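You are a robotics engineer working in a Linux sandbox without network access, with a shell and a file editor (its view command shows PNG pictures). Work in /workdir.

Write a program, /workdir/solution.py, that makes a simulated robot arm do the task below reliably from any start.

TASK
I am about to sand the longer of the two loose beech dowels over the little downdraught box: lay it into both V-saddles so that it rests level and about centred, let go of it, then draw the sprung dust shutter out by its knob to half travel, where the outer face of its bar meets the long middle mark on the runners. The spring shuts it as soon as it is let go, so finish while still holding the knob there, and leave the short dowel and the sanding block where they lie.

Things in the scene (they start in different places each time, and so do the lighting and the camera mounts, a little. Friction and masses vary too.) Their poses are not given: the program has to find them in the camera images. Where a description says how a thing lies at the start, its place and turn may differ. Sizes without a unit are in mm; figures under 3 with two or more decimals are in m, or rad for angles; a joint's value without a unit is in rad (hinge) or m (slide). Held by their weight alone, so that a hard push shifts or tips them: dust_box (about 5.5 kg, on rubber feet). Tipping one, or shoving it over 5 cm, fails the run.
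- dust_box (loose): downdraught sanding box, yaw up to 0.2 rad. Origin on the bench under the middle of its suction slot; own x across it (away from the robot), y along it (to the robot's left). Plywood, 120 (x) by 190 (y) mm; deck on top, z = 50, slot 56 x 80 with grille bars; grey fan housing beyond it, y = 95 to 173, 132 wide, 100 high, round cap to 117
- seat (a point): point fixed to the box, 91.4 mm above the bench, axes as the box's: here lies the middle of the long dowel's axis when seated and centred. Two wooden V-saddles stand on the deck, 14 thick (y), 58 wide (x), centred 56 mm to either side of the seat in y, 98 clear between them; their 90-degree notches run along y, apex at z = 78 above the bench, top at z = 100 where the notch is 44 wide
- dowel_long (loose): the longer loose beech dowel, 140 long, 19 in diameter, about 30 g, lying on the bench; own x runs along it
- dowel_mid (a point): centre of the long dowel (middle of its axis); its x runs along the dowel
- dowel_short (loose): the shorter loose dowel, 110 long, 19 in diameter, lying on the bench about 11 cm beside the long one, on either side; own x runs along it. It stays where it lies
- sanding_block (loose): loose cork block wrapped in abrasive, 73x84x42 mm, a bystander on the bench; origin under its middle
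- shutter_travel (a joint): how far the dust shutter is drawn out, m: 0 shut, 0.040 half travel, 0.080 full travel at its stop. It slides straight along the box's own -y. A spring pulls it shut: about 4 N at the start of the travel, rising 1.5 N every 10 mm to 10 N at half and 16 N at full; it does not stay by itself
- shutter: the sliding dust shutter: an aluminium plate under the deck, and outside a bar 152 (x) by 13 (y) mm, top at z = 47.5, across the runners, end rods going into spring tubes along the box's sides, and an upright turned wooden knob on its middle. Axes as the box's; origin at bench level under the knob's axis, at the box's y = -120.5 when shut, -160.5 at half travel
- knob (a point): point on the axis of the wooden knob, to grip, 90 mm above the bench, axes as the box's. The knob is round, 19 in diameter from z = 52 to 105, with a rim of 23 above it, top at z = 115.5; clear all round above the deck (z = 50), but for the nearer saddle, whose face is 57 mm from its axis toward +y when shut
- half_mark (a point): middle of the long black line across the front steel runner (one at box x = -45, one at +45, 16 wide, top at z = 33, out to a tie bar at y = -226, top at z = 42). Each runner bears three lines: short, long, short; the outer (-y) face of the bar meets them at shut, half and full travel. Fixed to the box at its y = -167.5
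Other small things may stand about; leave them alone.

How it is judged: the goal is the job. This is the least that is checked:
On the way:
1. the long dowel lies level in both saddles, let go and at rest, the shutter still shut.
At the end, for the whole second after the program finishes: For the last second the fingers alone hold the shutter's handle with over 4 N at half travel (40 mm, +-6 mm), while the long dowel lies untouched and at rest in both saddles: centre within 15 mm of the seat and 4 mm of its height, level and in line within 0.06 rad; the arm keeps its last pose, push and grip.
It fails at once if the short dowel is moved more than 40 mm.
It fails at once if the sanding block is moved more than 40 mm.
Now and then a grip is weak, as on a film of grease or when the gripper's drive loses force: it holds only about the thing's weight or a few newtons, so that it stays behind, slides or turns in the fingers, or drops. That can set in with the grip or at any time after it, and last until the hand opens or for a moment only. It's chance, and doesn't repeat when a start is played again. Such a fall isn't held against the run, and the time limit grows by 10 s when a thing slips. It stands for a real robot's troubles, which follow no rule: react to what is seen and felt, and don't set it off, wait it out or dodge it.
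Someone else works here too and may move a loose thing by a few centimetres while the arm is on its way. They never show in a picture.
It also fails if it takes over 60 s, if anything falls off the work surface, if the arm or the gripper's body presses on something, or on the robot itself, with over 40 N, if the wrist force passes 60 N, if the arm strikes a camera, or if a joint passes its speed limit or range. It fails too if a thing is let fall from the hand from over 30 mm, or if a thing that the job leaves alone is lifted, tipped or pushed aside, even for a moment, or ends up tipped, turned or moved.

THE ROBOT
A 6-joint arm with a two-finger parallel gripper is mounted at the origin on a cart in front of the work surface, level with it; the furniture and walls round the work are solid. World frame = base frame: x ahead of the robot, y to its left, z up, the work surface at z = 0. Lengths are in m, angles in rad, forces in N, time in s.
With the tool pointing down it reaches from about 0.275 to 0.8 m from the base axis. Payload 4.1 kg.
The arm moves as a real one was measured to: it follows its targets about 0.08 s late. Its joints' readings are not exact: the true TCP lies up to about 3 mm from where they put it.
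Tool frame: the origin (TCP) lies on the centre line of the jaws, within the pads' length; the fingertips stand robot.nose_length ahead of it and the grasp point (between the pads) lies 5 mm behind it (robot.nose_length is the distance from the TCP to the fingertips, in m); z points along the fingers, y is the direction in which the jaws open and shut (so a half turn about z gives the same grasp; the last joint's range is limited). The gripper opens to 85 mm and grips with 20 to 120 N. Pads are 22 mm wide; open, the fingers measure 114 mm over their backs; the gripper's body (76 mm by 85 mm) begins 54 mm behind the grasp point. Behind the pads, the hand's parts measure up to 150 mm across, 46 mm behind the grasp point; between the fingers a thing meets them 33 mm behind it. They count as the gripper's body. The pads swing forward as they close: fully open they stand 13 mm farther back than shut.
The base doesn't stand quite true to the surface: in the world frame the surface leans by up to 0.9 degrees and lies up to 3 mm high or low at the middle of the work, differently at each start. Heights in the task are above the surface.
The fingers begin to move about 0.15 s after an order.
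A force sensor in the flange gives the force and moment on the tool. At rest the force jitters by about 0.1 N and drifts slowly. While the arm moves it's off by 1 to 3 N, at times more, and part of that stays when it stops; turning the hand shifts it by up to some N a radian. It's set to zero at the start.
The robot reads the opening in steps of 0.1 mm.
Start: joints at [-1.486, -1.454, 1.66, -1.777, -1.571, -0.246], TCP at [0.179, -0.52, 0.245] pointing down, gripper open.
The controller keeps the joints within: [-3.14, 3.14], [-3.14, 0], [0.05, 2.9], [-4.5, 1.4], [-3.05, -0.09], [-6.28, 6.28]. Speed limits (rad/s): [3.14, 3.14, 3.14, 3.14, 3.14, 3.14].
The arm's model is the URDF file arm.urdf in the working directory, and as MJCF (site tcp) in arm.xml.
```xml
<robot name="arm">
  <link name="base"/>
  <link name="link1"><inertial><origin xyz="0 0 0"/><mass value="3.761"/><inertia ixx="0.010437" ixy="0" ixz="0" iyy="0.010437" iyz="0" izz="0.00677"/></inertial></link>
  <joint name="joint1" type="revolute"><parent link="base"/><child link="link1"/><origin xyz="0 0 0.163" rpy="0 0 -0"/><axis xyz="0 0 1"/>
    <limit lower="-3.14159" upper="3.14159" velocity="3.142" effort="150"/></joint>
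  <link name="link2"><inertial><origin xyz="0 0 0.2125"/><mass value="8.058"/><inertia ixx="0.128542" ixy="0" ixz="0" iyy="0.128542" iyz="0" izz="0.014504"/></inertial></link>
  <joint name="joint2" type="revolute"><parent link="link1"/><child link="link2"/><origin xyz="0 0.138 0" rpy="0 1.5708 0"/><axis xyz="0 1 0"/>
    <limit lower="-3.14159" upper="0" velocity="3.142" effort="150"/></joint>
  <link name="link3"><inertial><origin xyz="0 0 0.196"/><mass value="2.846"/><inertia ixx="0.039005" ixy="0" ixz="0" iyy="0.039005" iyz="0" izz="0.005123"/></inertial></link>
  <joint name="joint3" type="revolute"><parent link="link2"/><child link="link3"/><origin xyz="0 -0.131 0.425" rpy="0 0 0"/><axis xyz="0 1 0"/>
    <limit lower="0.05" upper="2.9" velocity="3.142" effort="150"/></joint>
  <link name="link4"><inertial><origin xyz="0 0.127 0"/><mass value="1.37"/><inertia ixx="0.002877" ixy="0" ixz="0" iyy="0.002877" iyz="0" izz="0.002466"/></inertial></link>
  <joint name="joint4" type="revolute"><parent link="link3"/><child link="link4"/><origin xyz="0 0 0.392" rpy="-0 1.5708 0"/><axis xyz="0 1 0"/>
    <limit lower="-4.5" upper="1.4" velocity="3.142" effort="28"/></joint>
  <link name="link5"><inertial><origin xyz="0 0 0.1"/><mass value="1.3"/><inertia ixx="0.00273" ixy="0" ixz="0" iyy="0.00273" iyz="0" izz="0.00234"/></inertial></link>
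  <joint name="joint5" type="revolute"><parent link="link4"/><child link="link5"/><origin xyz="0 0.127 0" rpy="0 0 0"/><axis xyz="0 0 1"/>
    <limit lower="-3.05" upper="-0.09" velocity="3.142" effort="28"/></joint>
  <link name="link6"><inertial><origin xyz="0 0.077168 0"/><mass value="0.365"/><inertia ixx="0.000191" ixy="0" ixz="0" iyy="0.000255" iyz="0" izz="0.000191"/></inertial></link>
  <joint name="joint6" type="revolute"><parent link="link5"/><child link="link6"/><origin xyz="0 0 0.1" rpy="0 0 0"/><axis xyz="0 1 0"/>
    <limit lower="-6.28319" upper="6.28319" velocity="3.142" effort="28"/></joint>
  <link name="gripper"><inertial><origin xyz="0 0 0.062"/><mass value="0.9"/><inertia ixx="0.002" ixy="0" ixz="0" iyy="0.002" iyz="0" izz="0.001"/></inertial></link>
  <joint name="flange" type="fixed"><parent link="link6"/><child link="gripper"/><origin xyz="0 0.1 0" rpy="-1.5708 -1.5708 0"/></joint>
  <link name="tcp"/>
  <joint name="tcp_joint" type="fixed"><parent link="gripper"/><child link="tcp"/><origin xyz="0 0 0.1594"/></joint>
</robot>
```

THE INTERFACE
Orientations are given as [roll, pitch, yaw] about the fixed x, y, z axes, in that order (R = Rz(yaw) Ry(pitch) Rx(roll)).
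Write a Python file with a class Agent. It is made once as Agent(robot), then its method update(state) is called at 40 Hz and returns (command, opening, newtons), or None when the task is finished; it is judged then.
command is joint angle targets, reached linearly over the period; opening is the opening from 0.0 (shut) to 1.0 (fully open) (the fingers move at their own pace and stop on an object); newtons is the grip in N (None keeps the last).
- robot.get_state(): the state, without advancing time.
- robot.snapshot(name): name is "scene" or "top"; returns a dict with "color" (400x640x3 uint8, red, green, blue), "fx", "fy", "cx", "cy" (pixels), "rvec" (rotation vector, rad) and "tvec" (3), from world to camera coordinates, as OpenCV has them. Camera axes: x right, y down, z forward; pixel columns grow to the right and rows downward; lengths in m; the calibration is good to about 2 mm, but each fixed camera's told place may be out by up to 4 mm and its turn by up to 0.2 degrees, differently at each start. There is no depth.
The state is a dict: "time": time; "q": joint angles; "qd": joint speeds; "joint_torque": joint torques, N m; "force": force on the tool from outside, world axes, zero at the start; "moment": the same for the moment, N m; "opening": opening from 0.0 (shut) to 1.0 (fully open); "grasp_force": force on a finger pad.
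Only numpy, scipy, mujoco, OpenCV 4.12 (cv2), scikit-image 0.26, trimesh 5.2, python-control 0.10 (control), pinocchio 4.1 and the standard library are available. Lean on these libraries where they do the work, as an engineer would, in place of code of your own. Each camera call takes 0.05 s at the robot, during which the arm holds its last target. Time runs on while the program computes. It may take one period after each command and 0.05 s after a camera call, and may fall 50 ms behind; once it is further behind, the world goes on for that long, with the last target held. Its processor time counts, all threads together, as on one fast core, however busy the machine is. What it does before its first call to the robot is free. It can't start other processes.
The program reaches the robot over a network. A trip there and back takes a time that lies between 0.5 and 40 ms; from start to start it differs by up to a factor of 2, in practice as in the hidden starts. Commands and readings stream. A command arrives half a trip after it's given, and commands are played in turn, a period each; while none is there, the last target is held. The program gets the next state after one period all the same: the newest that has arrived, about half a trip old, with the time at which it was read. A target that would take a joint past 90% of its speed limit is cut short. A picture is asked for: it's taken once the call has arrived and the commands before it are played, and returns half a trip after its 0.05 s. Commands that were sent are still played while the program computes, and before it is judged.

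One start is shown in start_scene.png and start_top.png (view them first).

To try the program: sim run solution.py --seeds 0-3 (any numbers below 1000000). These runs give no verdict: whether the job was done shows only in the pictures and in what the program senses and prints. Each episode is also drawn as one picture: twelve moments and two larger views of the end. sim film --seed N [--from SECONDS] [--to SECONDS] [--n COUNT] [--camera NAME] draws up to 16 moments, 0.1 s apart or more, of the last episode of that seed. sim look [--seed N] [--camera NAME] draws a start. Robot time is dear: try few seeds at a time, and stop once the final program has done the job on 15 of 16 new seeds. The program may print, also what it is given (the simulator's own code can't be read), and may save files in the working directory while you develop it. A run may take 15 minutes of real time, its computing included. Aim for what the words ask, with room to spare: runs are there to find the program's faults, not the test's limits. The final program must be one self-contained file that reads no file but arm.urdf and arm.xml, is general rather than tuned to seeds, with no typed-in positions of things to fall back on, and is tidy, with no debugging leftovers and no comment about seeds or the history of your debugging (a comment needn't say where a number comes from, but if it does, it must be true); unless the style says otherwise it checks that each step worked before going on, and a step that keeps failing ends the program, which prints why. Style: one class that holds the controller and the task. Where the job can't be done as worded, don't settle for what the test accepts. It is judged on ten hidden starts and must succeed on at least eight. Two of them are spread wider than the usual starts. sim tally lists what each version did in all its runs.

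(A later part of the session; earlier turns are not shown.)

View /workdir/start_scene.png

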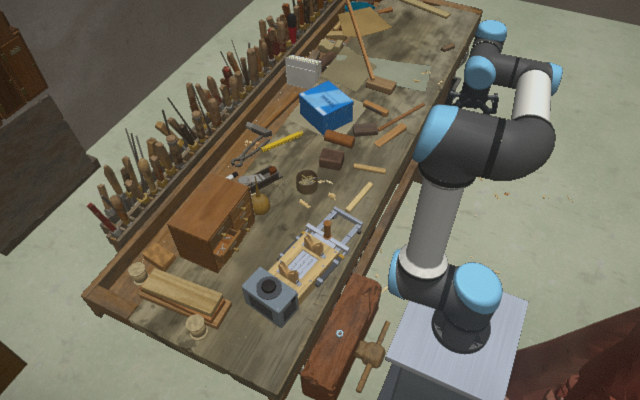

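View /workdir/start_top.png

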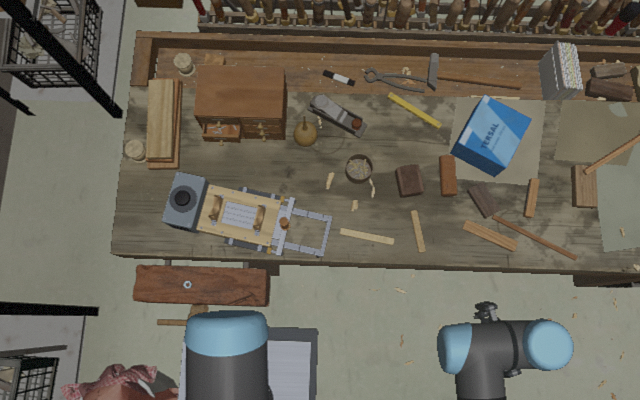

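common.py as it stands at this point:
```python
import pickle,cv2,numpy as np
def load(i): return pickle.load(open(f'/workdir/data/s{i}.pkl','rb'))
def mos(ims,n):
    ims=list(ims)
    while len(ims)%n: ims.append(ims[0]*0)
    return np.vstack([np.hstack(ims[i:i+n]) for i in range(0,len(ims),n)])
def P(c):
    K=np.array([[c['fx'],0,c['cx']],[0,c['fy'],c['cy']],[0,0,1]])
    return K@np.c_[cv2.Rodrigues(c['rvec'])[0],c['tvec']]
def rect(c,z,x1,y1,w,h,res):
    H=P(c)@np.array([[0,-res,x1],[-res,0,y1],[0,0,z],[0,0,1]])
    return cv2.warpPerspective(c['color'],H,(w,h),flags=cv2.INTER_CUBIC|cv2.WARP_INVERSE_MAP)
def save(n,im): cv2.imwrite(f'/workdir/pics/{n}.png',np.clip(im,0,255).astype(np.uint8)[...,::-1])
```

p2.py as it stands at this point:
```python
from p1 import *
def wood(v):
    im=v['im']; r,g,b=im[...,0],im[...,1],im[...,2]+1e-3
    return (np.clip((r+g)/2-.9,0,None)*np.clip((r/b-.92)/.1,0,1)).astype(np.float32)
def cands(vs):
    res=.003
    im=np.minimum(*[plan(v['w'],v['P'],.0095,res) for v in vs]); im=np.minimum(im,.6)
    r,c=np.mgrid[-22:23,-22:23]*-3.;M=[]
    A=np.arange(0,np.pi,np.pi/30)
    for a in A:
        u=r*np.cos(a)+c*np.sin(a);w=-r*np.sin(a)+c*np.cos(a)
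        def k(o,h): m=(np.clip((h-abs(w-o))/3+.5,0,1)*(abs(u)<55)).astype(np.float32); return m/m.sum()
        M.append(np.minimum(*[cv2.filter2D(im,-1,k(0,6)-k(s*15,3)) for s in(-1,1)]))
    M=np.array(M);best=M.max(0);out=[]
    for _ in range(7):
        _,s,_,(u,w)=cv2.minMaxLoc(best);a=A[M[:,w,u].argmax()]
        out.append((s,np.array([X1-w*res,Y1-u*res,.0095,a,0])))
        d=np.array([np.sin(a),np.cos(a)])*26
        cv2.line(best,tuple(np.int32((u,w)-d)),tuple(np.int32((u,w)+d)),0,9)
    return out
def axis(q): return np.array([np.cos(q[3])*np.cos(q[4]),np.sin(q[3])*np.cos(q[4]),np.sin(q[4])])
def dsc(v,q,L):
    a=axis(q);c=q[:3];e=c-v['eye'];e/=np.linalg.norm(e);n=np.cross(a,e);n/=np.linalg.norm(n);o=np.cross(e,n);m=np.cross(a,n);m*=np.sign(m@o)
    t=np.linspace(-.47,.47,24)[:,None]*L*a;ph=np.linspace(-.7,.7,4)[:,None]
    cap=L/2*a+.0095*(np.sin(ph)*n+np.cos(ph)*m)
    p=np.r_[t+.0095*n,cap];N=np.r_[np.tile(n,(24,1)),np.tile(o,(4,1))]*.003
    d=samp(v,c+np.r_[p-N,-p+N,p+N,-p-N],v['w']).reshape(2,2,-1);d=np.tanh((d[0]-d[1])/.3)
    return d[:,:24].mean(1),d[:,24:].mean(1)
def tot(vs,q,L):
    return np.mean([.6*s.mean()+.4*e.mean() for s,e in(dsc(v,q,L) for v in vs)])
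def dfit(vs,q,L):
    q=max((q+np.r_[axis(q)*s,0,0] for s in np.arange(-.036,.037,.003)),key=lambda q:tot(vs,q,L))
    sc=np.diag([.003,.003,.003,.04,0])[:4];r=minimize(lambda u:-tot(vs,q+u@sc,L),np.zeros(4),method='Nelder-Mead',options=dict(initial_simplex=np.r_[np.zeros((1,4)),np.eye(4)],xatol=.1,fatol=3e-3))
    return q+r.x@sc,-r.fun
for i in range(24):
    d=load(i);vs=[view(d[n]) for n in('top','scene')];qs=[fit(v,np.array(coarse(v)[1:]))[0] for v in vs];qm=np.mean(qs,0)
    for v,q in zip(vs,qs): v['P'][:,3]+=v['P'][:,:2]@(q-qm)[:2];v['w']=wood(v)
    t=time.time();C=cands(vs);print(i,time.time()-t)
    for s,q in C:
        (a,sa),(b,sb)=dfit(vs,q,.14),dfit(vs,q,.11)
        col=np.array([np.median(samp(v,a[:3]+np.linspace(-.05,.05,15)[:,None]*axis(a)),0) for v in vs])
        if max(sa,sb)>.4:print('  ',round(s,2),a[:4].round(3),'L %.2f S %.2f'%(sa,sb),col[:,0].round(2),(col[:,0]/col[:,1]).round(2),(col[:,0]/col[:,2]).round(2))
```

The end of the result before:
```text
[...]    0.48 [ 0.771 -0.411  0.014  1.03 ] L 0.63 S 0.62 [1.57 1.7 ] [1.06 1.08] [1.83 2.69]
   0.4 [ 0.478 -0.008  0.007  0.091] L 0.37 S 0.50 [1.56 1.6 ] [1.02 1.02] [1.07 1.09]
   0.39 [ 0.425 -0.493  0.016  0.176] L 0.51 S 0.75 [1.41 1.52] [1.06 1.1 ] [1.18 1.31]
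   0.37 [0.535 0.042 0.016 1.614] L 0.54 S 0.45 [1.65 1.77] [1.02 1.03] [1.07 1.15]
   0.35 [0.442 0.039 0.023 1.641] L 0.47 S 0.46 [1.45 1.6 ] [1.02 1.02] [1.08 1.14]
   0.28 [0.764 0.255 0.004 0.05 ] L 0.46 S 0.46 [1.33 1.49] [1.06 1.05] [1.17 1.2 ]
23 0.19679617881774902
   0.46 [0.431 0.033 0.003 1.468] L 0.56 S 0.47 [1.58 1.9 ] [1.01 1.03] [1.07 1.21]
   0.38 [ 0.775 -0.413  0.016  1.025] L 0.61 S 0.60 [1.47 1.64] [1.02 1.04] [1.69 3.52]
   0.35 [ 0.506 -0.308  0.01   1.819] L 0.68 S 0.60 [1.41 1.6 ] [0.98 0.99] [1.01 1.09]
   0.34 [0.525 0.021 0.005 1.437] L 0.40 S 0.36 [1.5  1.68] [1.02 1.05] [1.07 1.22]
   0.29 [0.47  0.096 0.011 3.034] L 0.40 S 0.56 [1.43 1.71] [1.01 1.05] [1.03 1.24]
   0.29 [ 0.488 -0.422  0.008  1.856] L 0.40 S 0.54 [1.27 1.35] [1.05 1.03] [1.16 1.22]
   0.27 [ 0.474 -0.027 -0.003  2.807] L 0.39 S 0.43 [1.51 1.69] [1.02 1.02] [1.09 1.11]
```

```bash
cd /workdir; cat > solution.py <<'E'
"""Lay the long dowel into the saddles of the dust box, then hold the shutter at half travel.

Things are found by fitting their known outlines to the two camera pictures; heights are
found by touch. The task is a generator that yields once per control period.

A box pose is (x, y, yaw). A dowel pose and a hand pose are (x, y, z, yaw, pitch), the angles
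giving the direction of the dowel's axis or of the tool's x axis. Units are m, rad, N and s.
"""
import cv2
import mujoco
import numpy as np
from scipy.optimize import minimize
from scipy.spatial.transform import Rotation

MM = 0.001
PERIOD = 0.025
UP = np.array([0.0, 0.0, 1.0])
CAMERAS = ("top", "scene")
ATTEMPTS = 4

LONG, SHORT, RADIUS = 0.140, 0.110, 0.0095
SEAT_Z = 0.0914
KNOB_Y, KNOB_Z = -0.1205, 0.088
HALF_TRAVEL = 0.040

GRASP_DEPTH = 0.005       # grasp point behind the TCP
CARRY_Z = 0.155           # TCP height at which fingers and dowel clear the knob
MAX_OFF_CENTRE = 0.025    # of the grip on the dowel, for the fingers to fit between the saddles

# The part of the bench that is searched: far left corner and extent.
PLAN_X, PLAN_Y, PLAN_DEPTH, PLAN_WIDTH = 0.82, 0.50, 0.56, 1.20

# Colours are relative to the bench's median colour, which takes the lighting out.
STEEL, PLYWOOD, GREY = (1.5, 1.7, 2.2), (1.8, 1.7, 1.4), (0.9, 1.0, 1.4)

# Parts of the box in mm: x from, x to, y from, y to, top, colour in the search template.
BOX_PARTS = (
    (-60, 60, -95, 95, 50, PLYWOOD),      # deck
    (-28, 28, -40, 40, 50, STEEL),        # slot
    (-53, 53, -114, -95, 40, STEEL),      # shutter plate
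    (-76, 76, -127, -114, 48, STEEL),     # shutter bar
    (-53, -37, -226, -127, 33, STEEL),    # runners
    (37, 53, -226, -127, 33, STEEL),
    (-53, 53, -231, -221, 42, STEEL),     # tie bar
    (-66, 66, 95, 173, 117, GREY),        # fan housing
    (-76, 76, -100, 22, 48, None),        # spring tubes
    (-29, 29, 49, 63, 100, None),         # saddles
    (-29, 29, -63, -49, 100, None),
    (-12, 12, -132, -109, 116, None),     # knob
)


class Agent:
    """Controller, perception and task."""

    def __init__(self, robot):
        cv2.setNumThreads(1)
        self.robot = robot
        self.model = mujoco.MjModel.from_xml_path("arm.xml")
        self.data = mujoco.MjData(self.model)
        self.box_edges, self.bar_edges = self.outline_box()
        self.bench_colour = {}
        self.camera_shift = {name: np.zeros(2) for name in CAMERAS}
        self.empty = {}                 # pictures of the scene without the long dowel
        self.box = None
        self.bias = np.zeros(3)         # where the arm finds the box less where it is seen
        self.in_hand = np.zeros(3)      # middle of the held dowel in the tool frame

        self.state = robot.get_state()
        self.q = np.array(self.state["q"])
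        position, rotation = self.forward(self.q)
        self.pose = np.r_[position, np.arctan2(rotation[1, 0], rotation[0, 0]), 0.0]
        self.park = self.pose.copy()    # out of both cameras' way
        self.gap, self.grip = 0.085, 40.0
        self.steps = self.task()

    def update(self, state):
        self.state = state
        try:
            next(self.steps)
        except StopIteration:
            return None
        except RuntimeError as error:
            self.say(f"giving up: {error}")
            return None
        return self.q.copy(), self.gap / 0.085, self.grip

    def say(self, text):
        print(f"{self.state['time']:5.1f} s  {text}")

    # ------------------------------------------------------------------ task
#TASK
    # ------------------------------------------------------------------ perception

    def look(self, name):
        """Take a picture; return it with its projection matrix and the camera's place."""
        shot = self.robot.snapshot(name)
        lens = np.array([[shot["fx"], 0, shot["cx"]], [0, shot["fy"], shot["cy"]], [0, 0, 1]])
        turn = Rotation.from_rotvec(shot["rvec"]).as_matrix()
        view = {"name": name, "P": lens @ np.c_[turn, shot["tvec"]], "eye": -turn.T @ shot["tvec"]}
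        self.shift_view(view, self.camera_shift[name])
        image = shot["color"].astype(np.float32)
        if name not in self.bench_colour:
            bench = self.plan(view, image, 0.0, 5 * MM)[30:90]
            self.bench_colour[name] = np.median(bench.reshape(-1, 3), axis=0)
        view["image"] = cv2.GaussianBlur(image / self.bench_colour[name], (0, 0), 0.6)
        return view

    @staticmethod
    def shift_view(view, shift):
        view["P"][:, 3] += view["P"][:, :2] @ shift

    @staticmethod
    def project(view, points):
        pixels = points @ view["P"][:, :3].T + view["P"][:, 3]
        return (pixels[:, :2] / pixels[:, 2:]).astype(np.float32)

    def sample(self, view, points):
        return cv2.remap(view["image"], self.project(view, points)[None], None, cv2.INTER_LINEAR)[0]

    @staticmethod
    def plan(view, image, z, cell):
        """The image thrown onto the level plane at z; rows run along -x, columns along -y."""
        grid = np.array([[0, -cell, PLAN_X], [-cell, 0, PLAN_Y], [0, 0, z], [0, 0, 1]])
        size = (round(PLAN_WIDTH / cell), round(PLAN_DEPTH / cell))
        return cv2.warpPerspective(image, view["P"] @ grid, size,
                                   flags=cv2.INTER_LINEAR | cv2.WARP_INVERSE_MAP)

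    @staticmethod
    def climb(score, start, steps):
        """Maximise a score near start, along the rows of steps; return the pose and its score."""
        n = len(steps)
        options = {"initial_simplex": np.r_[np.zeros((1, n)), np.eye(n)], "xatol": 0.05, "fatol": 0.002}
        best = minimize(lambda u: -score(start + u @ steps), np.zeros(n), method="Nelder-Mead", options=options)
        return start + best.x @ steps, -best.fun

    @staticmethod
    def outline_box():
        """Edge samples of the box and of the shut shutter bar.

        A row holds a point, the outward normal and the colour mix that is greater inside.
        """
        red, blue, bluish, dark = (1, 0, 0), (0, 0, 1), (-1, 0, 1), (0, 0, -1)

        def line(a, b, z, normal, mix):
            points = np.linspace(a, b, int(np.linalg.norm(np.subtract(a, b)) / 4))
            return [[x * MM, y * MM, z * MM, *normal, 0, *mix] for x, y in points]

        box = line((-50, -231), (50, -231), 42, (0, -1), blue) + line((-50, -95), (50, -95), 50, (0, 1), blue)
        box += line((-60, 173), (60, 173), 100, (0, 1), blue)
        bar = []
        for side in (-1, 1):
            box += line((side * 60, -90), (side * 60, 90), 50, (side, 0), red)
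            box += line((side * 28, -36), (side * 28, 36), 49, (side, 0), blue)
            box += line((-25, side * 40), (25, side * 40), 49, (0, side), blue)
            box += line((side * 53, -215), (side * 53, -135), 32, (side, 0), blue)
            box += line((side * 37, -215), (side * 37, -135), 32, (-side, 0), blue)
            box += line((side * 66, 102), (side * 66, 166), 99, (side, 0), bluish)
            bar += line((side * 25, -127), (side * 74, -127), 47.5, (0, -1), blue)
            bar += line((side * 25, -114), (side * 74, -114), 47.5, (0, 1), blue)
        for angle in np.linspace(0, 2 * np.pi, 40, endpoint=False):
            c, s = np.cos(angle), np.sin(angle)
            box.append([0.034 * c, 0.134 + 0.034 * s, 0.102, c, s, 0, *dark])
        return np.array(box), np.array(bar)

    def edge_score(self, view, edges, box):
        points = self.on_box(edges[:, :3], box)
        normals = 1.7 * MM * edges[:, 3:6] @ self.turn(box[2]).T
        contrast = self.sample(view, points - normals) - self.sample(view, points + normals)
        return np.tanh((contrast * edges[:, 6:]).sum(axis=1) / 0.4).mean()

    def find_box(self, view):
        """Search the bench for the box by template, then fit its edges."""
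        def features(image):
            return np.dstack([image[..., 0] - image[..., 2], 0.5 * image[..., 1]])

        cell = 5 * MM
        plan = features(cv2.GaussianBlur(self.plan(view, view["image"], 0.045, cell), (0, 0), 0.8))
        rows, cols = np.mgrid[-24:25, -38:52]
        guesses = []
        for yaw in np.linspace(-0.48, 0.48, 17):
            x, y, _ = np.moveaxis(np.dstack([-rows, -cols, 0 * rows]) @ self.turn(yaw) * cell / MM, 2, 0)
            template = np.ones(rows.shape + (3,), np.float32)
            for x0, x1, y0, y1, _, colour in BOX_PARTS:
                if colour:
                    template[(x > x0) & (x < x1) & (y > y0) & (y < y1)] = colour
            _, match, _, (col, row) = cv2.minMaxLoc(cv2.matchTemplate(plan, features(template), cv2.TM_CCOEFF_NORMED))
            guesses.append((match, PLAN_X - (row - rows.min()) * cell, PLAN_Y - (col - cols.min()) * cell, yaw))
        return max((self.fit_box(view, np.array(guess[1:])) for guess in sorted(guesses)[-3:]),
                   key=lambda fit: fit[1])

    def fit_box(self, view, guess):
        return self.climb(lambda box: self.edge_score(view, self.box_edges, box),
                          guess, np.diag([3 * MM, 3 * MM, 0.02]))

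    def locate_box(self, views):
        """Set the box's pose to the mean of both cameras', and shift each camera to agree."""
        fits = [self.find_box(view) for view in views]
        if min(score for _, score in fits) < 0.45:
            raise RuntimeError("the dust box can't be made out in the pictures")
        self.box = np.mean([box for box, _ in fits], axis=0)
        for view, (box, _) in zip(views, fits):
            self.shift_view(view, (box - self.box)[:2])
            self.camera_shift[view["name"]] += (box - self.box)[:2]

    def shutter_travel(self, view):
        """How far the bar is seen to stand out along the runners."""
        box, _ = self.fit_box(view, self.box)
        outward = np.r_[-self.turn(box[2])[:2, 1], 0]
        return max(np.arange(-4, 82, 0.25) * MM,
                   key=lambda travel: self.edge_score(view, self.bar_edges, box + travel * outward))

    def dowel_score(self, views, dowel, length=LONG, hidden=0.0):
        """How well a dowel's outline parts beech colour from its surroundings, up to 1.

        Whatever lies within `hidden` of the dowel's middle is left out.
        """
        axis, total = self.axis(dowel), 0.0
        half = np.linspace(hidden + 3 * MM, length / 2 - 3 * MM, 12)
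        spine = np.r_[-half[::-1], half][:, None] * axis
        arc = np.linspace(-0.6, 0.6, 4)[:, None]
        for view in views:
            ray = self.unit(dowel[:3] - view["eye"])
            side = self.unit(np.cross(axis, ray))
            along = self.unit(axis - (axis @ ray) * ray)
            bulge = self.unit(along - (along @ axis) * axis)
            rim = np.r_[spine + RADIUS * side,
                        length / 2 * axis + RADIUS * (np.sin(arc) * side + np.cos(arc) * bulge)]
            out = 3 * MM * np.repeat([side, along], [24, 4], axis=0)
            colours = self.sample(view, dowel[:3] + np.r_[spine, rim - out, out - rim, rim + out, -rim - out])
            own = np.median(colours[:24], axis=0)
            inside, outside = self.colour_distance(colours[24:], own).reshape(2, 2, 28)
            edge = np.tanh((outside - inside) / 0.2)
            tips = min(edge[0, :3].mean() + edge[1, 21:24].mean(), edge[1, :3].mean() + edge[0, 21:24].mean())
            total += self.beech(own) * (0.5 * edge[:, :24].mean() + 0.3 * edge[:, 24:].mean() + 0.1 * tips)
        return total / len(views)

    @staticmethod
    def colour_distance(a, b):
        """Distance in which hue counts for more than shading."""
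        difference = np.log(a + 0.2) - np.log(b + 0.2)
        shade = difference.mean(axis=-1, keepdims=True)
        return np.linalg.norm(3 * (difference - shade) + shade, axis=-1)

    @staticmethod
    def beech(colour):
        """1 for a colour that may be beech, falling to 0 for others."""
        red, green, blue = np.moveaxis(colour, -1, 0) + 1e-3
        margins = [(red - 1.0) / 0.15, (red / blue - 0.90) / 0.07, (1.7 - red / blue) / 0.2,
                   (1.25 - red / green) / 0.08]
        return np.clip(np.min(margins, axis=0), 0, 1)

    @staticmethod
    def ridges(plan, cell, count):
        """Level dowel poses on the bench for the strongest dowel-wide stripes in a plan."""
        x, y = np.mgrid[-22:23, -22:23] * -cell
        yaws = np.linspace(0, np.pi, 30, endpoint=False)
        responses = []
        for yaw in yaws:
            along, across = x * np.cos(yaw) + y * np.sin(yaw), y * np.cos(yaw) - x * np.sin(yaw)
            bands = [np.clip((width - abs(across - offset)) / cell + 0.5, 0, 1) * (abs(along) < SHORT / 2)
                     for offset, width in ((0, 6 * MM), (15 * MM, 3 * MM), (-15 * MM, 3 * MM))]
            middle, *flanks = [band / band.sum() for band in bands]
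            responses.append(np.minimum(*[cv2.filter2D(plan, -1, middle - flank) for flank in flanks]))
        strength, direction = np.max(responses, axis=0), yaws[np.argmax(responses, axis=0)]
        poses = []
        for _ in range(count):
            col, row = cv2.minMaxLoc(strength)[3]
            yaw = direction[row, col]
            poses.append(np.array([PLAN_X - row * cell, PLAN_Y - col * cell, RADIUS, yaw, 0]))
            reach = np.array([np.sin(yaw), np.cos(yaw)]) * LONG / 2 / cell
            cv2.line(strength, np.int32((col, row) - reach), np.int32((col, row) + reach), 0, 9)
        return poses

    def fit_dowel(self, views, guess, length=LONG, level=True):
        def score(dowel):
            return self.dowel_score(views, dowel, length)

        guess = max((self.moved(guess, s * MM * self.axis(guess)) for s in range(-36, 37, 3)), key=score)
        steps = np.diag([3 * MM, 3 * MM, 3 * MM, 0.04, 0.06])
        return self.climb(score, guess, steps[:4] if level else steps)

    def dowels_on_bench(self, views):
        """The long and the short dowel, each None unless it is seen lying on the bench."""
        cell = 3 * MM
        plan = np.minimum(*[self.plan(view, np.clip(view["image"][..., 0] - 0.9, 0, 0.6) * self.beech(view["image"]),
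                                      RADIUS, cell) for view in views])
        deck = self.on_box(np.array([[-70, -130, 0], [85, -130, 0], [85, 170, 0], [-70, 170, 0]]) * MM)
        cv2.fillConvexPoly(plan, np.int32(((PLAN_Y, PLAN_X) - deck[:, 1::-1]) / cell), 0)
        guesses = self.ridges(plan, cell, 6)
        found = []
        for length, least in ((LONG, 0.55), (SHORT, 0.4)):
            fits = [self.fit_dowel(views, guess, length) for guess in guesses]
            self.dbg = getattr(self,'dbg',[])+[fits]
            best = int(np.argmax([score for _, score in fits]))
            found.append(fits[best][0] if fits[best][1] > least else None)
            if found[-1] is not None:
                del guesses[best]
        return found

    # ------------------------------------------------------------------ geometry

    @staticmethod
    def unit(vector):
        return vector / (np.linalg.norm(vector) + 1e-12)

    @staticmethod
    def turn(yaw):
        c, s = np.cos(yaw), np.sin(yaw)
        return np.array([[c, -s, 0], [s, c, 0], [0, 0, 1]])

    @staticmethod
    def axis(pose):
        yaw, pitch = pose[3:]
        return np.array([np.cos(yaw) * np.cos(pitch), np.sin(yaw) * np.cos(pitch), np.sin(pitch)])

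    @staticmethod
    def moved(pose, shift):
        return np.r_[pose[:3] + shift, pose[3:]]

    def tool_axes(self, pose):
        x, y = self.axis(pose), np.array([np.sin(pose[3]), -np.cos(pose[3]), 0])
        return np.c_[x, y, np.cross(x, y)]

    def on_box(self, points, box=None):
        """World coordinates of points given in the box's frame."""
        x, y, yaw = self.box if box is None else box
        return np.asarray(points) @ self.turn(yaw).T + (x, y, 0)

    def forward(self, q):
        self.data.qpos[:] = q
        mujoco.mj_kinematics(self.model, self.data)
        tcp = self.data.site("tcp")
        return tcp.xpos.copy(), tcp.xmat.reshape(3, 3).copy()
E
cat >> common.py <<'E'
class Fake:
    nose_length=.014
    def __init__(s,d): s.d=d
    def get_state(s): return load(0)['st']
    def snapshot(s,n): return s.d[n]
E
cat > t1.py <<'E'
from common import *
import solution as S,time
if not hasattr(S.Agent,'task'): S.Agent.task=lambda s:None
for i in range(24):
    a=S.Agent(Fake(load(i)));t=time.time();vs=[a.look(n) for n in S.CAMERAS];a.locate_box(vs);l,s=a.dowels_on_bench(vs)
    print(i,round(time.time()-t,2),[round(a.edge_score(v,a.box_edges,a.box),2) for v in vs],l.round(3),None if s is None else s.round(3),[sorted([round(float(f[1]),2) for f in F])[::-1][:3] for F in a.dbg],round(a.fit_dowel(vs,l,.11)[1],2))
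print(a.pose)
E
python3 t1.py | sed 's/np.float64//g'
```

```text
0 0.82 [(0.75), (0.66)] [ 0.544 -0.404  0.007  2.893  0.   ] [ 0.483 -0.311  0.013  2.372  0.   ] [[0.97, 0.58, 0.52], [0.86, 0.85, 0.53]] 0.86
1 0.78 [(0.64), (0.66)] [ 0.485 -0.399  0.014  2.639  0.   ] [ 0.41  -0.254  0.011  2.111  0.   ] [[0.93, 0.57, 0.53], [0.78, 0.54, 0.38]] 0.84
2 0.78 [(0.69), (0.65)] [ 0.417 -0.365  0.003  2.259  0.   ] [ 0.504 -0.248  0.012  1.097  0.   ] [[0.9, 0.61, 0.53], [0.79, 0.6, 0.54]] 0.82
3 0.8 [(0.68), (0.69)] [ 0.465 -0.341  0.014  0.623  0.   ] [ 0.469 -0.216  0.015  0.373  0.   ] [[0.93, 0.59, 0.55], [0.79, 0.52, 0.48]] 0.84
4 0.84 [(0.73), (0.7)] [ 0.446 -0.431  0.024  2.71   0.   ] [ 0.418 -0.285  0.024  1.61   0.   ] [[0.94, 0.61, 0.6], [0.89, 0.58, 0.51]] 0.85
5 0.83 [(0.7), (0.7)] [ 0.468 -0.373  0.019  2.264  0.   ] [ 0.521 -0.333  0.018  2.269  0.   ] [[0.9, 0.56, 0.52], [0.91, 0.55, 0.47]] 0.85
6 0.81 [(0.7), (0.68)] [ 0.452 -0.356  0.017  2.275  0.   ] [ 0.447 -0.481  0.013  0.452  0.   ] [[0.92, 0.57, 0.57], [0.96, 0.5, 0.48]] 0.84
7 0.78 [(0.69), (0.68)] [ 0.521 -0.414  0.007  0.48   0.   ] [ 0.506 -0.327  0.01   2.908  0.   ] [[0.99, 0.72, 0.53], [0.96, 0.54, 0.49]] 0.87
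8 0.8 [(0.72), (0.71)] [ 0.503 -0.32   0.017  0.205  0.   ] [ 0.473 -0.415  0.017  0.897  0.   ] [[0.98, 0.55, 0.51], [0.97, 0.57, 0.49]] 0.88
9 0.82 [(0.69), (0.72)] [ 0.562 -0.186  0.015  0.8    0.   ] [ 0.481 -0.322  0.015  0.168  0.   ] [[0.97, 0.69, 0.68], [0.93, 0.68, 0.57]] 0.86
10 0.81 [(0.65), (0.61)] [ 0.426 -0.331  0.014  2.537  0.   ] [ 0.418 -0.258  0.014  2.764  0.   ] [[0.87, 0.53, 0.45], [0.79, 0.59, 0.48]] 0.8
11 0.87 [(0.71), (0.67)] [ 0.569 -0.374  0.017  0.35   0.   ] [ 0.429 -0.429  0.014  1.459  0.   ] [[0.98, 0.67, 0.51], [0.85, 0.65, 0.54]] 0.88
12 0.83 [(0.74), (0.76)] [ 0.425 -0.441  0.022  2.423  0.   ] [ 0.444 -0.211  0.021  1.494  0.   ] [[0.96, 0.58, 0.55], [0.9, 0.56, 0.47]] 0.85
13 0.83 [(0.7), (0.73)] [ 0.527 -0.353  0.013  1.771  0.   ] [ 0.398 -0.381  0.015  1.114  0.   ] [[0.93, 0.7, 0.63], [0.88, 0.7, 0.53]] 0.85
14 0.82 [(0.67), (0.68)] [ 0.478 -0.215  0.017  0.938  0.   ] [ 0.447 -0.381  0.018  1.104  0.   ] [[0.9, 0.55, 0.53], [0.87, 0.55, 0.48]] 0.78
15 0.86 [(0.67), (0.71)] [ 0.415 -0.334  0.009  0.935  0.   ] [ 0.423 -0.323  0.01   0.931  0.   ] [[0.94, 0.63, 0.52], [0.86, 0.85, 0.52]] 0.86
16 0.84 [(0.67), (0.73)] [ 0.507 -0.348  0.018  1.654  0.   ] [ 0.411 -0.289  0.017  2.068  0.   ] [[0.93, 0.58, 0.51], [0.84, 0.83, 0.54]] 0.85
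17 0.81 [(0.73), (0.68)] [ 0.509 -0.336  0.009  1.768  0.   ] [ 0.434 -0.329  0.007  1.819  0.   ] [[0.91, 0.57, 0.5], [0.85, 0.79, 0.61]] 0.86
18 0.83 [(0.69), (0.69)] [ 0.508 -0.33   0.014  1.651  0.   ] [ 0.412 -0.468  0.012  0.467  0.   ] [[0.91, 0.63, 0.53], [0.91, 0.83, 0.56]] 0.84
19 0.75 [(0.65), (0.71)] [ 0.458 -0.242  0.014  0.67   0.   ] [ 0.502 -0.42   0.013  0.933  0.   ] [[0.93, 0.6, 0.52], [0.98, 0.52, 0.52]] 0.82
20 0.8 [(0.66), (0.66)] [ 0.5   -0.317  0.022  1.581  0.   ] [ 0.419 -0.463  0.02   1.112  0.   ] [[0.83, 0.55, 0.5], [0.66, 0.54, 0.5]] 0.86
21 0.78 [(0.63), (0.68)] [ 0.507 -0.249  0.017  0.856  0.   ] [ 0.447 -0.39   0.02   1.514  0.   ] [[0.89, 0.57, 0.51], [0.91, 0.5, 0.44]] 0.87
22 0.8 [(0.73), (0.7)] [ 0.447 -0.38   0.018  0.865  0.   ] [ 0.44  -0.491  0.015  0.179  0.   ] [[0.97, 0.64, 0.56], [0.96, 0.52, 0.46]] 0.86
23 0.76 [(0.7), (0.66)] [ 0.506 -0.308  0.014  1.83   0.   ] [ 0.483 -0.405  0.011  1.867  0.   ] [[0.92, 0.76, 0.54], [0.86, 0.67, 0.65]] 0.81
[ 0.17863295 -0.52015631  0.24529373 -1.23998033  0.        ]
```

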